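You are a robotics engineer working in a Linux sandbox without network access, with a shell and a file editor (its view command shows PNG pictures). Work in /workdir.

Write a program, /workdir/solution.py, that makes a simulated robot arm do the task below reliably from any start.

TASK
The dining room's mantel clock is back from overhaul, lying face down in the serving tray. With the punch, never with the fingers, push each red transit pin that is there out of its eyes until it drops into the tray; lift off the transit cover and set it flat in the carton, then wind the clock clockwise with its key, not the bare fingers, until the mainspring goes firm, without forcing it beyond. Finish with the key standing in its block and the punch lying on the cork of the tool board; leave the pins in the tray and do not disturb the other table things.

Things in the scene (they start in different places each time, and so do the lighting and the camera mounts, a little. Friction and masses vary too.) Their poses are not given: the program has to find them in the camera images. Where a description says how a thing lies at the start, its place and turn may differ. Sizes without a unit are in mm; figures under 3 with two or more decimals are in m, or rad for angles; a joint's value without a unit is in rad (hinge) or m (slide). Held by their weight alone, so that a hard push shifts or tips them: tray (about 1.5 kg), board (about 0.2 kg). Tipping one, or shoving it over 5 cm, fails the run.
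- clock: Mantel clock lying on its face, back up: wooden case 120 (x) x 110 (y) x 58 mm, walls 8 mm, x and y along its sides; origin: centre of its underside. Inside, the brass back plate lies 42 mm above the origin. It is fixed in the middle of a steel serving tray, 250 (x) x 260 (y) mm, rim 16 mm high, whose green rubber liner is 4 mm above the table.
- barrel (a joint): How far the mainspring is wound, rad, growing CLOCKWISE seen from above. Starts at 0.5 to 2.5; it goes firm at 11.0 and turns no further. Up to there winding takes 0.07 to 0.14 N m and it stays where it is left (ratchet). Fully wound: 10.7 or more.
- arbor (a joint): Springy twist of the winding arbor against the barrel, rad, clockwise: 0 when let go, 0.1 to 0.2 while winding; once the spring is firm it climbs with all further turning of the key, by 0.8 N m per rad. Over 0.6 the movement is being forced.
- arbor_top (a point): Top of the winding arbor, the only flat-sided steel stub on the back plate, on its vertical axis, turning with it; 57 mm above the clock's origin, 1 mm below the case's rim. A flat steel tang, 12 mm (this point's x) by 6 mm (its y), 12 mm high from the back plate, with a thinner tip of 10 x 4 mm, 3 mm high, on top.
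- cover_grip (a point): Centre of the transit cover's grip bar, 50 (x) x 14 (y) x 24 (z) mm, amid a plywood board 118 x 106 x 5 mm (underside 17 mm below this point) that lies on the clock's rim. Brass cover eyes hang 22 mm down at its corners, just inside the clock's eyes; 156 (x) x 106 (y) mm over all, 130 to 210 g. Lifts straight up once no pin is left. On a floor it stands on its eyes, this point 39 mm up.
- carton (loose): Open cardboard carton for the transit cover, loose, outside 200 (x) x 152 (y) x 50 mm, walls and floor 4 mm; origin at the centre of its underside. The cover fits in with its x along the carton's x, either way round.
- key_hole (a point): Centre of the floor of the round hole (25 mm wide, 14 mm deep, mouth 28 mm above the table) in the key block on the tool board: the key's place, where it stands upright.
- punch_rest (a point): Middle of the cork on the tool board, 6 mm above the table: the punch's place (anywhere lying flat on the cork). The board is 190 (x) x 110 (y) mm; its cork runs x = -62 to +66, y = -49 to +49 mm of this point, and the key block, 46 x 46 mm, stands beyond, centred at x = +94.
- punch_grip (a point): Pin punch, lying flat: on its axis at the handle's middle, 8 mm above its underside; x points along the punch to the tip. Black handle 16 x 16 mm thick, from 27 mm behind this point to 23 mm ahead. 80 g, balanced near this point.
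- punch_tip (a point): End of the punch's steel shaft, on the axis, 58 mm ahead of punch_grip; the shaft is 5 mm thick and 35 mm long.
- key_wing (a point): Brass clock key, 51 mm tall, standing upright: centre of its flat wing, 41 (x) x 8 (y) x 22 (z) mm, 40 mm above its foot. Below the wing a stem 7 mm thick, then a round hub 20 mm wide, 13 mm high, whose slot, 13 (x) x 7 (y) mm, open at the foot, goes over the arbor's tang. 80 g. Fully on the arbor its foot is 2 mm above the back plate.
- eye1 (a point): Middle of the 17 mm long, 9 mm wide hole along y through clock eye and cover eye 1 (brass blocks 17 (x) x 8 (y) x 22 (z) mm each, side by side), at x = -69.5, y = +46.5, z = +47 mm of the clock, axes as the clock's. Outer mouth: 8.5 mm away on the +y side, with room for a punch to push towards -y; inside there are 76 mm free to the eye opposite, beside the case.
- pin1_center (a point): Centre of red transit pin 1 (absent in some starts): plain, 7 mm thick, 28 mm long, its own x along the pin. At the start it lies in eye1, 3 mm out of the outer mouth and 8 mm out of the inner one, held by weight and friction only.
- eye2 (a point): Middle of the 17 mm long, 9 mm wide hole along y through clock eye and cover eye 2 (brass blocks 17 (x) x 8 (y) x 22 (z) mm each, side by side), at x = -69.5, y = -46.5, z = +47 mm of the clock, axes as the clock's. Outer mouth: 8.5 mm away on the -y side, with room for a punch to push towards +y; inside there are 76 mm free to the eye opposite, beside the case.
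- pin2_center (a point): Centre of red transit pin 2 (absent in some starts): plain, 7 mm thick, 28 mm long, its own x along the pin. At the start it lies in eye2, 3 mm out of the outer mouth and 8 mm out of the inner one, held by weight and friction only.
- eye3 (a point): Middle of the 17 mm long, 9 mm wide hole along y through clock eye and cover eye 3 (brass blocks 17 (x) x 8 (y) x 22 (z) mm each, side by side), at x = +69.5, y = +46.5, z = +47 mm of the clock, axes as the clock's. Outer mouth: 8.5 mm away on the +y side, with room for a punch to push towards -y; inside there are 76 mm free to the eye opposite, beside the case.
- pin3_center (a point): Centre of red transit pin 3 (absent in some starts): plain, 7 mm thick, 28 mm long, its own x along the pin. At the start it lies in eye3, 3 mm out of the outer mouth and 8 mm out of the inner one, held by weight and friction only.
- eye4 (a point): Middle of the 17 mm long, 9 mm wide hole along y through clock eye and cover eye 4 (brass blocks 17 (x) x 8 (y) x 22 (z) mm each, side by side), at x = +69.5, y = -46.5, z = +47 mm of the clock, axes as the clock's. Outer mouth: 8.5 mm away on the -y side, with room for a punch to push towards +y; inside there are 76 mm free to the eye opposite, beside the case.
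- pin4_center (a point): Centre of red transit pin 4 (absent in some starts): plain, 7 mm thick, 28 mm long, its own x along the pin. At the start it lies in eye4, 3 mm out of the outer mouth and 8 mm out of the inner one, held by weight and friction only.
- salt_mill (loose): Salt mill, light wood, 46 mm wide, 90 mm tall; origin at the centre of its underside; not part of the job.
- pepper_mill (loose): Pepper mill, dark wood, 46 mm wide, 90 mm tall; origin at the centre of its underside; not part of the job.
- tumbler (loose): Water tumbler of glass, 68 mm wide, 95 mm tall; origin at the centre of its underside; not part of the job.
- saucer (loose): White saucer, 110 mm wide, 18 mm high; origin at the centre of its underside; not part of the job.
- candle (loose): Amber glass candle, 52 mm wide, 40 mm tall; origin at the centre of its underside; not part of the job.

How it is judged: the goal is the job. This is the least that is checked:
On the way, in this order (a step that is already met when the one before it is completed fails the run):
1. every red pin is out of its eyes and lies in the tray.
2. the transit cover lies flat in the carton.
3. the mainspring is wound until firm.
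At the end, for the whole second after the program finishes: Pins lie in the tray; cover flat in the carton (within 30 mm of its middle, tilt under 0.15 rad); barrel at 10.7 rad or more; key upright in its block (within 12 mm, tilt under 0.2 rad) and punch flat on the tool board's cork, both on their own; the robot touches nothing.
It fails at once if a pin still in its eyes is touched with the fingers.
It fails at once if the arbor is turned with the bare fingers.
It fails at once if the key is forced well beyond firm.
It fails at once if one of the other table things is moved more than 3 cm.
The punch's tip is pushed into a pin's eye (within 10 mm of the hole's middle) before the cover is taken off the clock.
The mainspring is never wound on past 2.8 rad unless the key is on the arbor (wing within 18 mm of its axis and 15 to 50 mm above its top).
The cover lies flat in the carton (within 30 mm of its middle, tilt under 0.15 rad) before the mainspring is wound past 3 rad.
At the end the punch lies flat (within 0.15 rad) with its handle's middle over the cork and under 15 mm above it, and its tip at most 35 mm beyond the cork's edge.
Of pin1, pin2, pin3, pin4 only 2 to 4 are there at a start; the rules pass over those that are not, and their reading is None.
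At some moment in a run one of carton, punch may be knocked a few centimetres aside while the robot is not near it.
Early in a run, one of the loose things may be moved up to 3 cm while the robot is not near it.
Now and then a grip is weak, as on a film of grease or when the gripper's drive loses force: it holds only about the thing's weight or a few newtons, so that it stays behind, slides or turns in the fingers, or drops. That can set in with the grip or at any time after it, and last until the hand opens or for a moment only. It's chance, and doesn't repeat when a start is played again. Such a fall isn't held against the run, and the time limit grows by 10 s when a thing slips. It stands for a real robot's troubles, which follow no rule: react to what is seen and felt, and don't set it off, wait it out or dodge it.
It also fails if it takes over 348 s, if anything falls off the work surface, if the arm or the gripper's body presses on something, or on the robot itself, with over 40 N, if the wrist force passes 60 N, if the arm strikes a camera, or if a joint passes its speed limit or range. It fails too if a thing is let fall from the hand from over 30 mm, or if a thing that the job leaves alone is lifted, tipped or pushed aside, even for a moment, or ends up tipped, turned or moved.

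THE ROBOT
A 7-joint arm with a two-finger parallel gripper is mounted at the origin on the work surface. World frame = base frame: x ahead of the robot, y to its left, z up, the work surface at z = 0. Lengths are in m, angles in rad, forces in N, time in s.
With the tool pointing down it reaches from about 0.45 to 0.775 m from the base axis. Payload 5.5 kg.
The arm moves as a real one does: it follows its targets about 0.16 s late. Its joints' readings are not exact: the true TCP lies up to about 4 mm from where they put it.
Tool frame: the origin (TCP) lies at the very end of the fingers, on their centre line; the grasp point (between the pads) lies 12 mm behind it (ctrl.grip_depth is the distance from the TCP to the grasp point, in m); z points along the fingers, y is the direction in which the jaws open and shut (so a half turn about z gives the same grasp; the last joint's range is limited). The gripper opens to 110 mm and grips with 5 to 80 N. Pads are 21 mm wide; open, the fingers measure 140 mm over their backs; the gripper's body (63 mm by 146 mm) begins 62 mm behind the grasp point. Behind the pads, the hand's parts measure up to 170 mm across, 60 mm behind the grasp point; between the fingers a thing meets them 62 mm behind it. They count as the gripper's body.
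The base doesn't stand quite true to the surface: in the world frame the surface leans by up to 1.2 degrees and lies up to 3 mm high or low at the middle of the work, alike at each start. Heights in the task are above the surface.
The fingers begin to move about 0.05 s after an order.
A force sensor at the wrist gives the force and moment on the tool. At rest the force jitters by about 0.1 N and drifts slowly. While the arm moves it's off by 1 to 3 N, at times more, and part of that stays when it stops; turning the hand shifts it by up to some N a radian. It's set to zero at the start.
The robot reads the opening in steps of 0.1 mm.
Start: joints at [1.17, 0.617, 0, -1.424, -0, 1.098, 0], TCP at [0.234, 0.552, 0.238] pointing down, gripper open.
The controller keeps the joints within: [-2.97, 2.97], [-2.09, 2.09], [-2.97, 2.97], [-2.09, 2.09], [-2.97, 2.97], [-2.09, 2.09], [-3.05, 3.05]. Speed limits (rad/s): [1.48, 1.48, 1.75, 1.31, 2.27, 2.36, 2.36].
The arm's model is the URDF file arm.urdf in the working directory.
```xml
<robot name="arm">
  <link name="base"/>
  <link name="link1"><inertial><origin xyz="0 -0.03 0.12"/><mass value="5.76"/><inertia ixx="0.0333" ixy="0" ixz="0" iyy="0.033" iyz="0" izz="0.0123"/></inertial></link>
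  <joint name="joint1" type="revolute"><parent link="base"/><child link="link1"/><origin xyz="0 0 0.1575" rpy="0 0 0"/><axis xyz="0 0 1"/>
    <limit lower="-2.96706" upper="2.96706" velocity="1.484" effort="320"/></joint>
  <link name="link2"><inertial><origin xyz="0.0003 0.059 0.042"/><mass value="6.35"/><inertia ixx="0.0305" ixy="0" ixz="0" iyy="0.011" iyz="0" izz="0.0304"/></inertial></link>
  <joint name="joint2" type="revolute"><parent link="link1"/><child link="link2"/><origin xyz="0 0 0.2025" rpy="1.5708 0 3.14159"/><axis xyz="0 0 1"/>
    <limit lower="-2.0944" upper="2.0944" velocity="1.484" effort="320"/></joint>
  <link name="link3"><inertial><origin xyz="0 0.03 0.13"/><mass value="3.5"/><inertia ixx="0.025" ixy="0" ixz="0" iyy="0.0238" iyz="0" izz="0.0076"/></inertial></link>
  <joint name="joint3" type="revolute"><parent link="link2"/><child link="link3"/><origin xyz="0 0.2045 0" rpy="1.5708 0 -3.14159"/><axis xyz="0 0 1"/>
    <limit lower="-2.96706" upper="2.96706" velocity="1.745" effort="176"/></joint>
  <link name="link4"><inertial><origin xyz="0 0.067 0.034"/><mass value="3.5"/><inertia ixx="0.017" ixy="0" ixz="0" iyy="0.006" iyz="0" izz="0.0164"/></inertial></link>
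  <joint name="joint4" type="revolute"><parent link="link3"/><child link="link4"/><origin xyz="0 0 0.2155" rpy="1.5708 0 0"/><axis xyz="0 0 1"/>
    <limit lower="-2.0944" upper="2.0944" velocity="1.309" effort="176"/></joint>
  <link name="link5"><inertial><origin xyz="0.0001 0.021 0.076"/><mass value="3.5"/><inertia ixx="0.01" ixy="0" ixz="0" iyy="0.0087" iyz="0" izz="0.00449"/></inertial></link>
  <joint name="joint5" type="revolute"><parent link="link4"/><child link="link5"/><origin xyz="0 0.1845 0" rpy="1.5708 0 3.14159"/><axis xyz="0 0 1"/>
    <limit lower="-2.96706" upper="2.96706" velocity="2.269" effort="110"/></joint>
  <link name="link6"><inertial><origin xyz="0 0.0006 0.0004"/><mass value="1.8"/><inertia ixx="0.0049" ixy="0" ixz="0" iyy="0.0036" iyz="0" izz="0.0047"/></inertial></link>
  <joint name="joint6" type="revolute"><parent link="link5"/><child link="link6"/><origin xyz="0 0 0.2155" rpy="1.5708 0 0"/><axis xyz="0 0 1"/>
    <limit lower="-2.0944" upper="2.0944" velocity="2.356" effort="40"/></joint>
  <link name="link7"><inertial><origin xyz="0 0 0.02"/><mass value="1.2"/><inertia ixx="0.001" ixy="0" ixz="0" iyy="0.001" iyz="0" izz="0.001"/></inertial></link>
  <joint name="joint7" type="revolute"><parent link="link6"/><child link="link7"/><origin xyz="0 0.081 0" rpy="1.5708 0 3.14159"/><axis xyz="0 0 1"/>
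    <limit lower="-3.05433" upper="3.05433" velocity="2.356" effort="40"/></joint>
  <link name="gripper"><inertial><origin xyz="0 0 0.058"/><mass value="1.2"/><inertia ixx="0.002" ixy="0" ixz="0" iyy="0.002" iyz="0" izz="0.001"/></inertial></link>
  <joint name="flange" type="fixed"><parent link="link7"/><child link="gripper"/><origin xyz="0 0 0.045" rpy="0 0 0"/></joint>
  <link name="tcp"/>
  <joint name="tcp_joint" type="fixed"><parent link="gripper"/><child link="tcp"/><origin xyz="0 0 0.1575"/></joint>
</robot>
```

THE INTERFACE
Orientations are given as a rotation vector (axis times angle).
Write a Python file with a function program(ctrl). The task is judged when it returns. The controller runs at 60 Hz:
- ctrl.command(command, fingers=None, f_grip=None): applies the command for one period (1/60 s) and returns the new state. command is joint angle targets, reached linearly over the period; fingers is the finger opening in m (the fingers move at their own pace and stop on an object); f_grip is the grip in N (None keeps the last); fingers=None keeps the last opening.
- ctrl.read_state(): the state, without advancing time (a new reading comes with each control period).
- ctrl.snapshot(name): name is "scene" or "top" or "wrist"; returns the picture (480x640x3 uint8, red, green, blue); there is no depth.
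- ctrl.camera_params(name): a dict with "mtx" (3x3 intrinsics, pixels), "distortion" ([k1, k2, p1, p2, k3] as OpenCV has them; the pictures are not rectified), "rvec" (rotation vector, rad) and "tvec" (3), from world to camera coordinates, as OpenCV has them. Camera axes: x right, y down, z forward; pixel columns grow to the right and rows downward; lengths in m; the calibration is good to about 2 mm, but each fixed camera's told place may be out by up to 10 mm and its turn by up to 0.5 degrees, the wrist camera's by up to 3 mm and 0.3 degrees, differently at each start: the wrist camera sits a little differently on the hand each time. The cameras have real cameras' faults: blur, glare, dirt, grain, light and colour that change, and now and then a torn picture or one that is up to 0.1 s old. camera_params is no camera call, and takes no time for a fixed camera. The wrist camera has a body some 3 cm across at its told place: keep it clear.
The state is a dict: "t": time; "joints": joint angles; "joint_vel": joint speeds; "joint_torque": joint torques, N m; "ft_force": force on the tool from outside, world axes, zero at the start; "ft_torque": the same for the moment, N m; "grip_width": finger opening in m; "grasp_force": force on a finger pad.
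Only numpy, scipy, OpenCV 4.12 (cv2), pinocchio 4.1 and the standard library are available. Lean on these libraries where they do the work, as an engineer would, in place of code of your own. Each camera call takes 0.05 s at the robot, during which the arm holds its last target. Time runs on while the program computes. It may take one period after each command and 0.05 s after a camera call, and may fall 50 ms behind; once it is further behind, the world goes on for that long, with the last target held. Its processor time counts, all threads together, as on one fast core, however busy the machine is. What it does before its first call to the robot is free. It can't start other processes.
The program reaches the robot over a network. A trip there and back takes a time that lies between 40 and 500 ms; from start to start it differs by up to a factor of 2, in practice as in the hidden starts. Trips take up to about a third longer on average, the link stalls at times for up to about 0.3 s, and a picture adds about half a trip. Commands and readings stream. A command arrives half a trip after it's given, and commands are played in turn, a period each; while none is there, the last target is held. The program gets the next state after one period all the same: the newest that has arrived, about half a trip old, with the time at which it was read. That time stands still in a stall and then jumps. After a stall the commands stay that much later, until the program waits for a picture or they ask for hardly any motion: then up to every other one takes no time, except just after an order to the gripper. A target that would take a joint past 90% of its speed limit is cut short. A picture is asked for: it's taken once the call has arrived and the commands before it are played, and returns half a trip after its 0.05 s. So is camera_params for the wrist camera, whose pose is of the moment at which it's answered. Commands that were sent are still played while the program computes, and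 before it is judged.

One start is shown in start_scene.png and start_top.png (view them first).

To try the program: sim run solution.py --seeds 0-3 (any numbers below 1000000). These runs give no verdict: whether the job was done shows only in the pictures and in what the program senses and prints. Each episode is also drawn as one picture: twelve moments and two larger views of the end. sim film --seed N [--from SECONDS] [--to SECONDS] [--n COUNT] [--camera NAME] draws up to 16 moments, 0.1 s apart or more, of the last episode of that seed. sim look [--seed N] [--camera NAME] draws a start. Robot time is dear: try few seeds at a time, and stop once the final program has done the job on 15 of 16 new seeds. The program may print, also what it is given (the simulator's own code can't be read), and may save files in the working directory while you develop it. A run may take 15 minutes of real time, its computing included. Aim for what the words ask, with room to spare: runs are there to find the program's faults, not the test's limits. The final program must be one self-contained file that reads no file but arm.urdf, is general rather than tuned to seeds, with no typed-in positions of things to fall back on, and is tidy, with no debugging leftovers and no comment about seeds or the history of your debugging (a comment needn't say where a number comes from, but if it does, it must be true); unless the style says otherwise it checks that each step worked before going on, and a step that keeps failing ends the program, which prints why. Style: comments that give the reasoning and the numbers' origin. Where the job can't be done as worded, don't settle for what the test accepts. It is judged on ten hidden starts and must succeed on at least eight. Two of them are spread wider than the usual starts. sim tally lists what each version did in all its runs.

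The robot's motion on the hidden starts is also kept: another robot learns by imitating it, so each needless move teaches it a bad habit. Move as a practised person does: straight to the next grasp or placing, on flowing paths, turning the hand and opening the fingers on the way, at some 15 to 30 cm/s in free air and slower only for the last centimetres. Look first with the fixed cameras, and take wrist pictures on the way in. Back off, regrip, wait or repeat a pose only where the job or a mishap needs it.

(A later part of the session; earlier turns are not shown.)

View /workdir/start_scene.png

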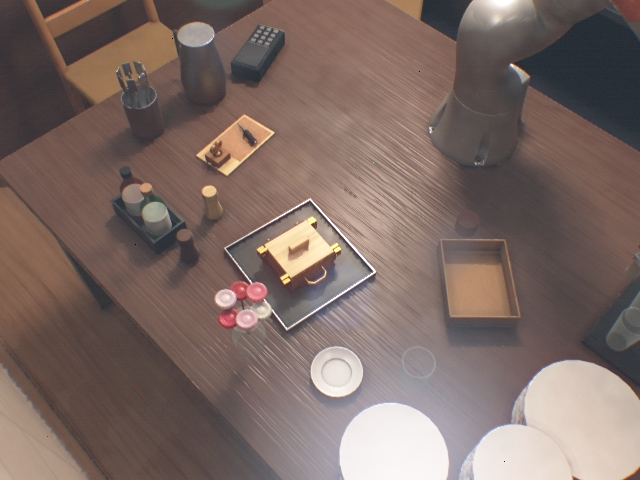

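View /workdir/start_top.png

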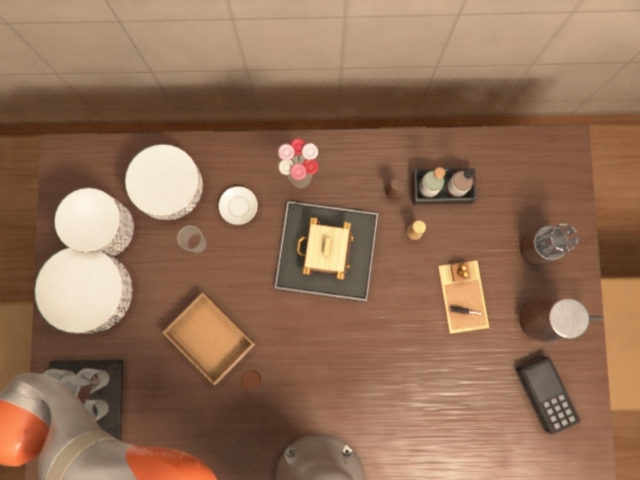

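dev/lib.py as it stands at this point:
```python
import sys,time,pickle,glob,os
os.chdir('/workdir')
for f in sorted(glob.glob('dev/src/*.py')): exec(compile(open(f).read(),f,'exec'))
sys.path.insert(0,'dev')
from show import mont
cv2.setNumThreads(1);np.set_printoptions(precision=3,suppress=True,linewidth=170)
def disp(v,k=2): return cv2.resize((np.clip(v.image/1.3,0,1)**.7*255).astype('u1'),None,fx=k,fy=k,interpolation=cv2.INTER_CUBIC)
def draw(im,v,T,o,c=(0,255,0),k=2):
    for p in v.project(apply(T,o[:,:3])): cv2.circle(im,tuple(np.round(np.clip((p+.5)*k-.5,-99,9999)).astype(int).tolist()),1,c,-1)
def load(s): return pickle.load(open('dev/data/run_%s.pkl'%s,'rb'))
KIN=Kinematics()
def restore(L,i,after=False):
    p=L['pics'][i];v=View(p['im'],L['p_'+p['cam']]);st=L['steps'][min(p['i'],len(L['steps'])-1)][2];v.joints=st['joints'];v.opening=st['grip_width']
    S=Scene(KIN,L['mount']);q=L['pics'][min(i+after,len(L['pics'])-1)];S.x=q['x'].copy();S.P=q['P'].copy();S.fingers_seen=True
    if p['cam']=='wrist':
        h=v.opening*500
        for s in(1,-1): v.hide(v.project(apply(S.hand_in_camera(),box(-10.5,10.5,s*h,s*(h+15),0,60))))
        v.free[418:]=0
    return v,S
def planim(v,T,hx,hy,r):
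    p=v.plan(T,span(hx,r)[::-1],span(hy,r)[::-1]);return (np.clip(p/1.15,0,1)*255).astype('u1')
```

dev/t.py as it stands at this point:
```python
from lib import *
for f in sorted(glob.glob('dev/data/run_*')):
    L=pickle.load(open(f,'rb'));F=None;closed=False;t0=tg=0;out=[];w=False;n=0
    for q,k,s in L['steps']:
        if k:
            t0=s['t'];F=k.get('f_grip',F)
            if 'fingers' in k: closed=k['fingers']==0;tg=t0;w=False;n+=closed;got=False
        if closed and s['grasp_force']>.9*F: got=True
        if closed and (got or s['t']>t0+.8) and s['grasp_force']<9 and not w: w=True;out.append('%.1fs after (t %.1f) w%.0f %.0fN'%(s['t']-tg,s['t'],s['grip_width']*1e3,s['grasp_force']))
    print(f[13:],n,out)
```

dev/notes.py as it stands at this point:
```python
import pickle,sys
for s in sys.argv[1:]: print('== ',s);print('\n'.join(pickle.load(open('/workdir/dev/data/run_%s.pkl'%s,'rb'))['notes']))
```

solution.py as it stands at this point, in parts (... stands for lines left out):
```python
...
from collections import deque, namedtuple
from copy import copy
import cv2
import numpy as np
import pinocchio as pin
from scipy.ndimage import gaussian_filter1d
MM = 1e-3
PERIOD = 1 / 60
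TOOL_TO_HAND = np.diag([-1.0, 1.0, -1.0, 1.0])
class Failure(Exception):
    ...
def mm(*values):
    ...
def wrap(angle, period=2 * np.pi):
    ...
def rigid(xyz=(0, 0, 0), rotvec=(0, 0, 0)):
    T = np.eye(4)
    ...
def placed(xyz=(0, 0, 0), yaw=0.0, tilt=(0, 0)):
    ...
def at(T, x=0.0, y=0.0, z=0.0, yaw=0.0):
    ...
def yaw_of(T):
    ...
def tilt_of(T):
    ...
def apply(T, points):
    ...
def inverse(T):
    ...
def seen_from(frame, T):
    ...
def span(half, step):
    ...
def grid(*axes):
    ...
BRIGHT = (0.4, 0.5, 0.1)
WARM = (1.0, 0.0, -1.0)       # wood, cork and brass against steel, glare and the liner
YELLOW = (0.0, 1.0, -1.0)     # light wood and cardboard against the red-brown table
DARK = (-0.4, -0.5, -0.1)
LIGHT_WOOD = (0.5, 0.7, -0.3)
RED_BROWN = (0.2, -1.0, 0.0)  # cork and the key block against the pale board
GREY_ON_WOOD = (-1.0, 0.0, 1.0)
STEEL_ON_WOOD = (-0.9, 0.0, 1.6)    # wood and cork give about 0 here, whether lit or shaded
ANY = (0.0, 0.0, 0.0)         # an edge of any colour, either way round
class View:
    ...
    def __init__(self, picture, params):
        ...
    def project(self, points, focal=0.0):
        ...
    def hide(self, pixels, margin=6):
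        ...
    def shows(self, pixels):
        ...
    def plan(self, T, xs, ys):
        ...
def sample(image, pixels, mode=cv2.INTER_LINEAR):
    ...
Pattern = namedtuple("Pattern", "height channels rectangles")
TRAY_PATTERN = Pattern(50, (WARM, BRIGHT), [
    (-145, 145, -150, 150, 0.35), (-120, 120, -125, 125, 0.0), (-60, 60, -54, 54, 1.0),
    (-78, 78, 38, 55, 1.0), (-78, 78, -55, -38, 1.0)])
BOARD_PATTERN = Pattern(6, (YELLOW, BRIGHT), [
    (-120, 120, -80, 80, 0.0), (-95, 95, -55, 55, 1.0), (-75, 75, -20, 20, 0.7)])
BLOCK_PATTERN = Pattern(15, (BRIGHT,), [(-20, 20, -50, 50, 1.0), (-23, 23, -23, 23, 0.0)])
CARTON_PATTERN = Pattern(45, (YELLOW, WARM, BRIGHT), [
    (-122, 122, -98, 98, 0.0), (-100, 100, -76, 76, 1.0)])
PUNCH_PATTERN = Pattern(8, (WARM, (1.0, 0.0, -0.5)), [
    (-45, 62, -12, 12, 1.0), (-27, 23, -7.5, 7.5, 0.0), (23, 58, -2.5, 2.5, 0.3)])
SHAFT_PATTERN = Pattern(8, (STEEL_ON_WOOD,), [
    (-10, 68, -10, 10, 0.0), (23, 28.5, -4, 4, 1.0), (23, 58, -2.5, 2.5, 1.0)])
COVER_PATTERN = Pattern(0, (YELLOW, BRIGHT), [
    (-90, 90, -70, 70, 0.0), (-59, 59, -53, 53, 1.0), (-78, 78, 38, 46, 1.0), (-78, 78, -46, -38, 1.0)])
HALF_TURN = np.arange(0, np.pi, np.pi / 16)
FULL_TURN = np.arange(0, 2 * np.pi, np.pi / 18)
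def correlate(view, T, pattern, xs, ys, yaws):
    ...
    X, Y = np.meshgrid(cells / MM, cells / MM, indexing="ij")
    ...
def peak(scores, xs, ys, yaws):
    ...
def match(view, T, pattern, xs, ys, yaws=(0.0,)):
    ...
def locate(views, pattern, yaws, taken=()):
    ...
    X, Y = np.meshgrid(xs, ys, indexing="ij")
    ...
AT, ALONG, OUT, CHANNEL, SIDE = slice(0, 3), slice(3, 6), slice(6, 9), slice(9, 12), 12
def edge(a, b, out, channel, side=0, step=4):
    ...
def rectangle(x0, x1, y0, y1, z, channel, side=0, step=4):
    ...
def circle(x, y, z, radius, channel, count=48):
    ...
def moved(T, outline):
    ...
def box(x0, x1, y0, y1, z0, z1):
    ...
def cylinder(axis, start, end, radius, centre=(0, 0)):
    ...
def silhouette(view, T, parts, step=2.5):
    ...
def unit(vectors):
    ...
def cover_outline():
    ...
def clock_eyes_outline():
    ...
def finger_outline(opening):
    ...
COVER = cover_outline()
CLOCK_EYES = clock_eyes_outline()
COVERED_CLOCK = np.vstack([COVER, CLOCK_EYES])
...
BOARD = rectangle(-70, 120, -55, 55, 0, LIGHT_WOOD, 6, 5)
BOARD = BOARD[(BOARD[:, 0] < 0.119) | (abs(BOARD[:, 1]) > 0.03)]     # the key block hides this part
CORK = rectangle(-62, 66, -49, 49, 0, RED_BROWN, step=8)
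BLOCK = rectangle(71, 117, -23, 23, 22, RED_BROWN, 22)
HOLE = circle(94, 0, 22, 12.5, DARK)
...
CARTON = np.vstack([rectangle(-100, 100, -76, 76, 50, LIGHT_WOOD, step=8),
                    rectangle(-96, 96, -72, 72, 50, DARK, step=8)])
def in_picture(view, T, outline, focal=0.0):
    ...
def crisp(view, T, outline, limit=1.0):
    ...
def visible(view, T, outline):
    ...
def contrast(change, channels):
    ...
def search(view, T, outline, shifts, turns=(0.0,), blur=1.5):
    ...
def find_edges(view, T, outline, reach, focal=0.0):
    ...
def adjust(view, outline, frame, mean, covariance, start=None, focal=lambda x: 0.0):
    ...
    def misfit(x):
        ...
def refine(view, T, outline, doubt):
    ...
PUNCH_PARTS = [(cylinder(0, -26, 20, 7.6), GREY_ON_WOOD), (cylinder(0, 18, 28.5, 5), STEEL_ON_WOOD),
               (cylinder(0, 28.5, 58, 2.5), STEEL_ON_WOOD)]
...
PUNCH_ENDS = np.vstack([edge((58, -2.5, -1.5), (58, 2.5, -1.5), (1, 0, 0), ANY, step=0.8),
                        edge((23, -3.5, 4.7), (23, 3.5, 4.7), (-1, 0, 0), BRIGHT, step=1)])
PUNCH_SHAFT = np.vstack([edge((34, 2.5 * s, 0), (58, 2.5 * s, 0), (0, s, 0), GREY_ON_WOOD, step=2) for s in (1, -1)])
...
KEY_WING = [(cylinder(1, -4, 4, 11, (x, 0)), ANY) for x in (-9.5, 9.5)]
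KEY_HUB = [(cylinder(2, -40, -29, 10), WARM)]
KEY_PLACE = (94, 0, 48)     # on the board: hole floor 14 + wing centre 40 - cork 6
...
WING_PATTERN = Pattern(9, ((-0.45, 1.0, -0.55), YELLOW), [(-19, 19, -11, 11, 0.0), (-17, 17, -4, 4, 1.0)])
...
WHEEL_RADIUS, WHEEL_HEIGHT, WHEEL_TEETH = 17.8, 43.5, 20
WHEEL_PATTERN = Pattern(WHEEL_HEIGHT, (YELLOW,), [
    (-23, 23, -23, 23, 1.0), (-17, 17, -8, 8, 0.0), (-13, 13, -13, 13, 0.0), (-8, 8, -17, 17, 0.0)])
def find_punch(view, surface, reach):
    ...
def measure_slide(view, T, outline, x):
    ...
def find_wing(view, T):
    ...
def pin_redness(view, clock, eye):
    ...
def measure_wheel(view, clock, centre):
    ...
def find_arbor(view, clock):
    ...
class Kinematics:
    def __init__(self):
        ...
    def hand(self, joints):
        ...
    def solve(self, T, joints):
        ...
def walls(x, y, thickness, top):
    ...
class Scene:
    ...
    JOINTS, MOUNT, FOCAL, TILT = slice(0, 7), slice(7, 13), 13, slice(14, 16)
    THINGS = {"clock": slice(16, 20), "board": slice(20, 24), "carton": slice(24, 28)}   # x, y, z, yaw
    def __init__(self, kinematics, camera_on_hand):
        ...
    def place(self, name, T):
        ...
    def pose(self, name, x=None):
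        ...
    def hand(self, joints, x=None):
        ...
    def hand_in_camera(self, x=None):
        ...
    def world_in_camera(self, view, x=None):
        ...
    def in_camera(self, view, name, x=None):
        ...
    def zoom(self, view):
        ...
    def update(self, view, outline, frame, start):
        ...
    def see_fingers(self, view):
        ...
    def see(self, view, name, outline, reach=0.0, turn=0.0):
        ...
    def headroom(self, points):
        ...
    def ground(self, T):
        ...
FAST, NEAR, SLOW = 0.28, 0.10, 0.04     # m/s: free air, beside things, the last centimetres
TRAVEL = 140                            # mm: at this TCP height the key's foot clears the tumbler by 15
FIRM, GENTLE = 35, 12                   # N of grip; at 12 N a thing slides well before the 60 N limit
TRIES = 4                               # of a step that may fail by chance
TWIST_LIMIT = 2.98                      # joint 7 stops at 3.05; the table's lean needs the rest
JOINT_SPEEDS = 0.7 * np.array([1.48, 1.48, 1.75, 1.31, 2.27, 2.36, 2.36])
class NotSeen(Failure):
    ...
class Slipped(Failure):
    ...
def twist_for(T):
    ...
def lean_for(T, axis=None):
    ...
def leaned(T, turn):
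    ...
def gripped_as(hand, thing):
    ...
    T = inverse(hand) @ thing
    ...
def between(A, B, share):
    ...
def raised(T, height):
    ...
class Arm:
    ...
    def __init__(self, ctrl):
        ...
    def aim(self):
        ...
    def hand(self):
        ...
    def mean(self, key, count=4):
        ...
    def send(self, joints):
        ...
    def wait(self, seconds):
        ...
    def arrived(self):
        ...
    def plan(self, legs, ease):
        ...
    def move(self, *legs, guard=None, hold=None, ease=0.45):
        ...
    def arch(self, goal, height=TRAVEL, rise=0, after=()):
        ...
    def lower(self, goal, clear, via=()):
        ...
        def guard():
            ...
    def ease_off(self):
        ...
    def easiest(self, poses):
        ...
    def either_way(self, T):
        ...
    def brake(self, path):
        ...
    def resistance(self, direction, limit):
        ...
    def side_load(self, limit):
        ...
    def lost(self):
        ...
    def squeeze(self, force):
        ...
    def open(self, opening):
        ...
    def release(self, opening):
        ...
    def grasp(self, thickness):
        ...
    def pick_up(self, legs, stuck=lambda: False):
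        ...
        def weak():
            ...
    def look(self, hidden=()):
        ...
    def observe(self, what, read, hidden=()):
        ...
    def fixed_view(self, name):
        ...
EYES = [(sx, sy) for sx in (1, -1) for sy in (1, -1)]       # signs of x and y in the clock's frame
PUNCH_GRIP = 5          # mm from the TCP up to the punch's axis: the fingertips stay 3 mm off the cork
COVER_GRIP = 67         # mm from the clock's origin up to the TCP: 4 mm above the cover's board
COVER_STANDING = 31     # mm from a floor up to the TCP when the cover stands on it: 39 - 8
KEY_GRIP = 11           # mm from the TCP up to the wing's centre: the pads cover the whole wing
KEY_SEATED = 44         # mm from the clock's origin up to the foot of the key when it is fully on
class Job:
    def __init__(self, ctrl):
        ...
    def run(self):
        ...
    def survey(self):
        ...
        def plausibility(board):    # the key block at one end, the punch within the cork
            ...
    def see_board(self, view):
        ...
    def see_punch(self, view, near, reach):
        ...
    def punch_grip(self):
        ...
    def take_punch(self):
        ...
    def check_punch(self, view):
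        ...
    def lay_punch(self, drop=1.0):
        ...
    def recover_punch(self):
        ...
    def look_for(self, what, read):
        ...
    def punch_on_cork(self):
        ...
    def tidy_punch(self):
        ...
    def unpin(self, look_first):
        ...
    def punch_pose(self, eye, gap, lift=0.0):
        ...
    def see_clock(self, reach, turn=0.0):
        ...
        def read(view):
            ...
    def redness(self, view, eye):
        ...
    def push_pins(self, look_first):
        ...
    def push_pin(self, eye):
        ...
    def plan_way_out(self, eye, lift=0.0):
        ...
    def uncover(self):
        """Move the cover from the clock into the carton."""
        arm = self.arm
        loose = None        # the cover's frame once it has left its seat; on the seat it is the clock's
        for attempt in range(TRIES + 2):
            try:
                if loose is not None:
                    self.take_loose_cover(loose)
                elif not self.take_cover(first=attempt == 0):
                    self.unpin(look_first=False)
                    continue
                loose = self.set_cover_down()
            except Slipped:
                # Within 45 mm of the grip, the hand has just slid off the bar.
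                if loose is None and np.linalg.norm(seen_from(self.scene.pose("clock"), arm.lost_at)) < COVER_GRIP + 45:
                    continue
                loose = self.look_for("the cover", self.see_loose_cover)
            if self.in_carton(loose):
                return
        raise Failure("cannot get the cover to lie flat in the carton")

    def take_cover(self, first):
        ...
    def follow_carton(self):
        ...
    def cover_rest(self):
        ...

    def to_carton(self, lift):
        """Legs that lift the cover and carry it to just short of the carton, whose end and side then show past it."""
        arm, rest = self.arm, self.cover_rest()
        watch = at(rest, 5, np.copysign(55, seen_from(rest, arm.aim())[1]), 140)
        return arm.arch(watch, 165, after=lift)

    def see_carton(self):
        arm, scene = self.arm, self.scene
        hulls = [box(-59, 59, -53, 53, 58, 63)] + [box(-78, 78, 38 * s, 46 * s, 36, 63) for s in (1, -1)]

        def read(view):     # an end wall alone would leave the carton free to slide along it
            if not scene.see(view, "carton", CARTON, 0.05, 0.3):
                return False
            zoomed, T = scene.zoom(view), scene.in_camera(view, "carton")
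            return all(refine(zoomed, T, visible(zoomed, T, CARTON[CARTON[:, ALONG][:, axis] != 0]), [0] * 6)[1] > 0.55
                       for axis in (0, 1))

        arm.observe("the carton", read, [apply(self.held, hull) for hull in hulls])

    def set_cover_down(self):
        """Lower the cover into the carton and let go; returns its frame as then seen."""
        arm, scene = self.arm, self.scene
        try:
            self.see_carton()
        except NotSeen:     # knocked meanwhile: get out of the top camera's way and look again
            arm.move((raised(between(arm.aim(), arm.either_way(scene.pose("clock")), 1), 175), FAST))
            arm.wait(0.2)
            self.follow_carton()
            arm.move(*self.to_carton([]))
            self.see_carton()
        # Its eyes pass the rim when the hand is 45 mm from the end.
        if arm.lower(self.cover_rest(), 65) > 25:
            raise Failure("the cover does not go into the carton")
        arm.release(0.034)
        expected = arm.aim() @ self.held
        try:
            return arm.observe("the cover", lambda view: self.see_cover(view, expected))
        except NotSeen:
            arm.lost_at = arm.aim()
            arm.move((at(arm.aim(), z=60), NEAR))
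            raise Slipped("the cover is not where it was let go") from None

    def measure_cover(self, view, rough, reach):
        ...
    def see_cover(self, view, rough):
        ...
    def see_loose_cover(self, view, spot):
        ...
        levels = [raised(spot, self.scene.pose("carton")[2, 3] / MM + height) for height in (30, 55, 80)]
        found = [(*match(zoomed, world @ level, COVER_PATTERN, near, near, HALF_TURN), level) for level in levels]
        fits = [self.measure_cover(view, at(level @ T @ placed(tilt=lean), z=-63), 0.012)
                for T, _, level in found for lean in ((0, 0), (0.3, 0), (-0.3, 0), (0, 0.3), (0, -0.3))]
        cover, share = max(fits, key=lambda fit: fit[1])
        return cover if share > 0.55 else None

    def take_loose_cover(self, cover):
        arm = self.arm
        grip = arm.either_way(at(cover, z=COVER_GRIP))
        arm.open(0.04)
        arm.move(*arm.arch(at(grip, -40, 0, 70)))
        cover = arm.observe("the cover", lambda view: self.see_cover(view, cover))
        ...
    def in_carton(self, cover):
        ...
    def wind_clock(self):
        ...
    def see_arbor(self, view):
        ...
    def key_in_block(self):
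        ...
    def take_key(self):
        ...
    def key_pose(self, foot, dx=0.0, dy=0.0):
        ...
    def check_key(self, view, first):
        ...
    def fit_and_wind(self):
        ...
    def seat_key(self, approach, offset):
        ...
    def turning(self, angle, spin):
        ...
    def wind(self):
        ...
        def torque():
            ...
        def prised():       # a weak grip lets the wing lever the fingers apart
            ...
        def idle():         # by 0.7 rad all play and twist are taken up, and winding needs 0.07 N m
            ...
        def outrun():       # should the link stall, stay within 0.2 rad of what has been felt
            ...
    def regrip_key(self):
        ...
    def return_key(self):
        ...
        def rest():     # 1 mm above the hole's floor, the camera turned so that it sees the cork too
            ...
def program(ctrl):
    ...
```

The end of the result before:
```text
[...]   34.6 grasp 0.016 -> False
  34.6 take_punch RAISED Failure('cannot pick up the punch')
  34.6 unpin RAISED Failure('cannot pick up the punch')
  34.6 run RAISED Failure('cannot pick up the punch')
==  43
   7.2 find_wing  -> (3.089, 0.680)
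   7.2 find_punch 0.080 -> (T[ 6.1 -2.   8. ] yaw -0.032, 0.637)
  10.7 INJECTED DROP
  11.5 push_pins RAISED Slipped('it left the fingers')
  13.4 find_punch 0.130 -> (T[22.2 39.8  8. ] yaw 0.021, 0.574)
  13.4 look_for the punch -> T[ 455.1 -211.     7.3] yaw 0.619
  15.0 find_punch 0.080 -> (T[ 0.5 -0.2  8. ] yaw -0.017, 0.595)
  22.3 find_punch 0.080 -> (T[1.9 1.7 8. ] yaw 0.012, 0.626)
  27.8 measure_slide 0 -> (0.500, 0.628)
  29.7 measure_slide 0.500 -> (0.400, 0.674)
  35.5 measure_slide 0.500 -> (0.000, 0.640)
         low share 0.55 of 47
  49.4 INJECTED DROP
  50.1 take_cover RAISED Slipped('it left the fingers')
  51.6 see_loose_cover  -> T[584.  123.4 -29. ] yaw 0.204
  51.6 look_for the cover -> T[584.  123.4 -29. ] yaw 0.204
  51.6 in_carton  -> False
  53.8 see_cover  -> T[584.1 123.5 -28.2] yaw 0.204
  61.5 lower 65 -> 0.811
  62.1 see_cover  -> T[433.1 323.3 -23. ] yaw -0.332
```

```bash
cd /workdir/dev; cat > t.py <<'E'
from lib import *
ims=[]
for s,idx in ((41,(4,5)),(42,(4,5,6,7,9)),(43,())):
    L=load(s)
    if s==43: idx=[i for i,p in enumerate(L['pics']) if p['by'] in('look_for','take_loose_cover','see_carton')]
    for i in idx:
        p=L['pics'][i];im=disp(View(p['im'],L['p_'+p['cam']]),1);cv2.putText(im,'%d %d %s %.1f'%(s,i,p['by'],p['st']['t']),(5,470),0,.7,(0,255,0),2);ims.append(im)
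mont(ims,3)
E
python3 t.py; python3 notes.py 43 | tail -18
```

View /workdir/dev/m.png

View /workdir/pics/film_40_41.png

```text
  51.6 look_for the cover -> T[584.  123.4 -29. ] yaw 0.204
  51.6 in_carton  -> False
  53.8 see_cover  -> T[584.1 123.5 -28.2] yaw 0.204
  55.2 lower 40 -> 0.000
  55.6 grasp 0.014 -> True
  56.7 grasp 0.014 -> True
  59.1 take_loose_cover  -> None
  59.4 see carton 0.050 0.300 -> True
  59.4 see_carton  -> None
  61.5 lower 65 -> 0.811
  62.1 see_cover  -> T[433.1 323.3 -23. ] yaw -0.332
  62.1 set_cover_down  -> T[433.1 323.3 -23. ] yaw -0.332
  62.1 in_carton  -> True
  62.1 uncover  -> None
  62.1 wind_clock  -> None
  62.1 punch_on_cork  -> True
  62.1 tidy_punch  -> None
  62.1 run  -> None
```

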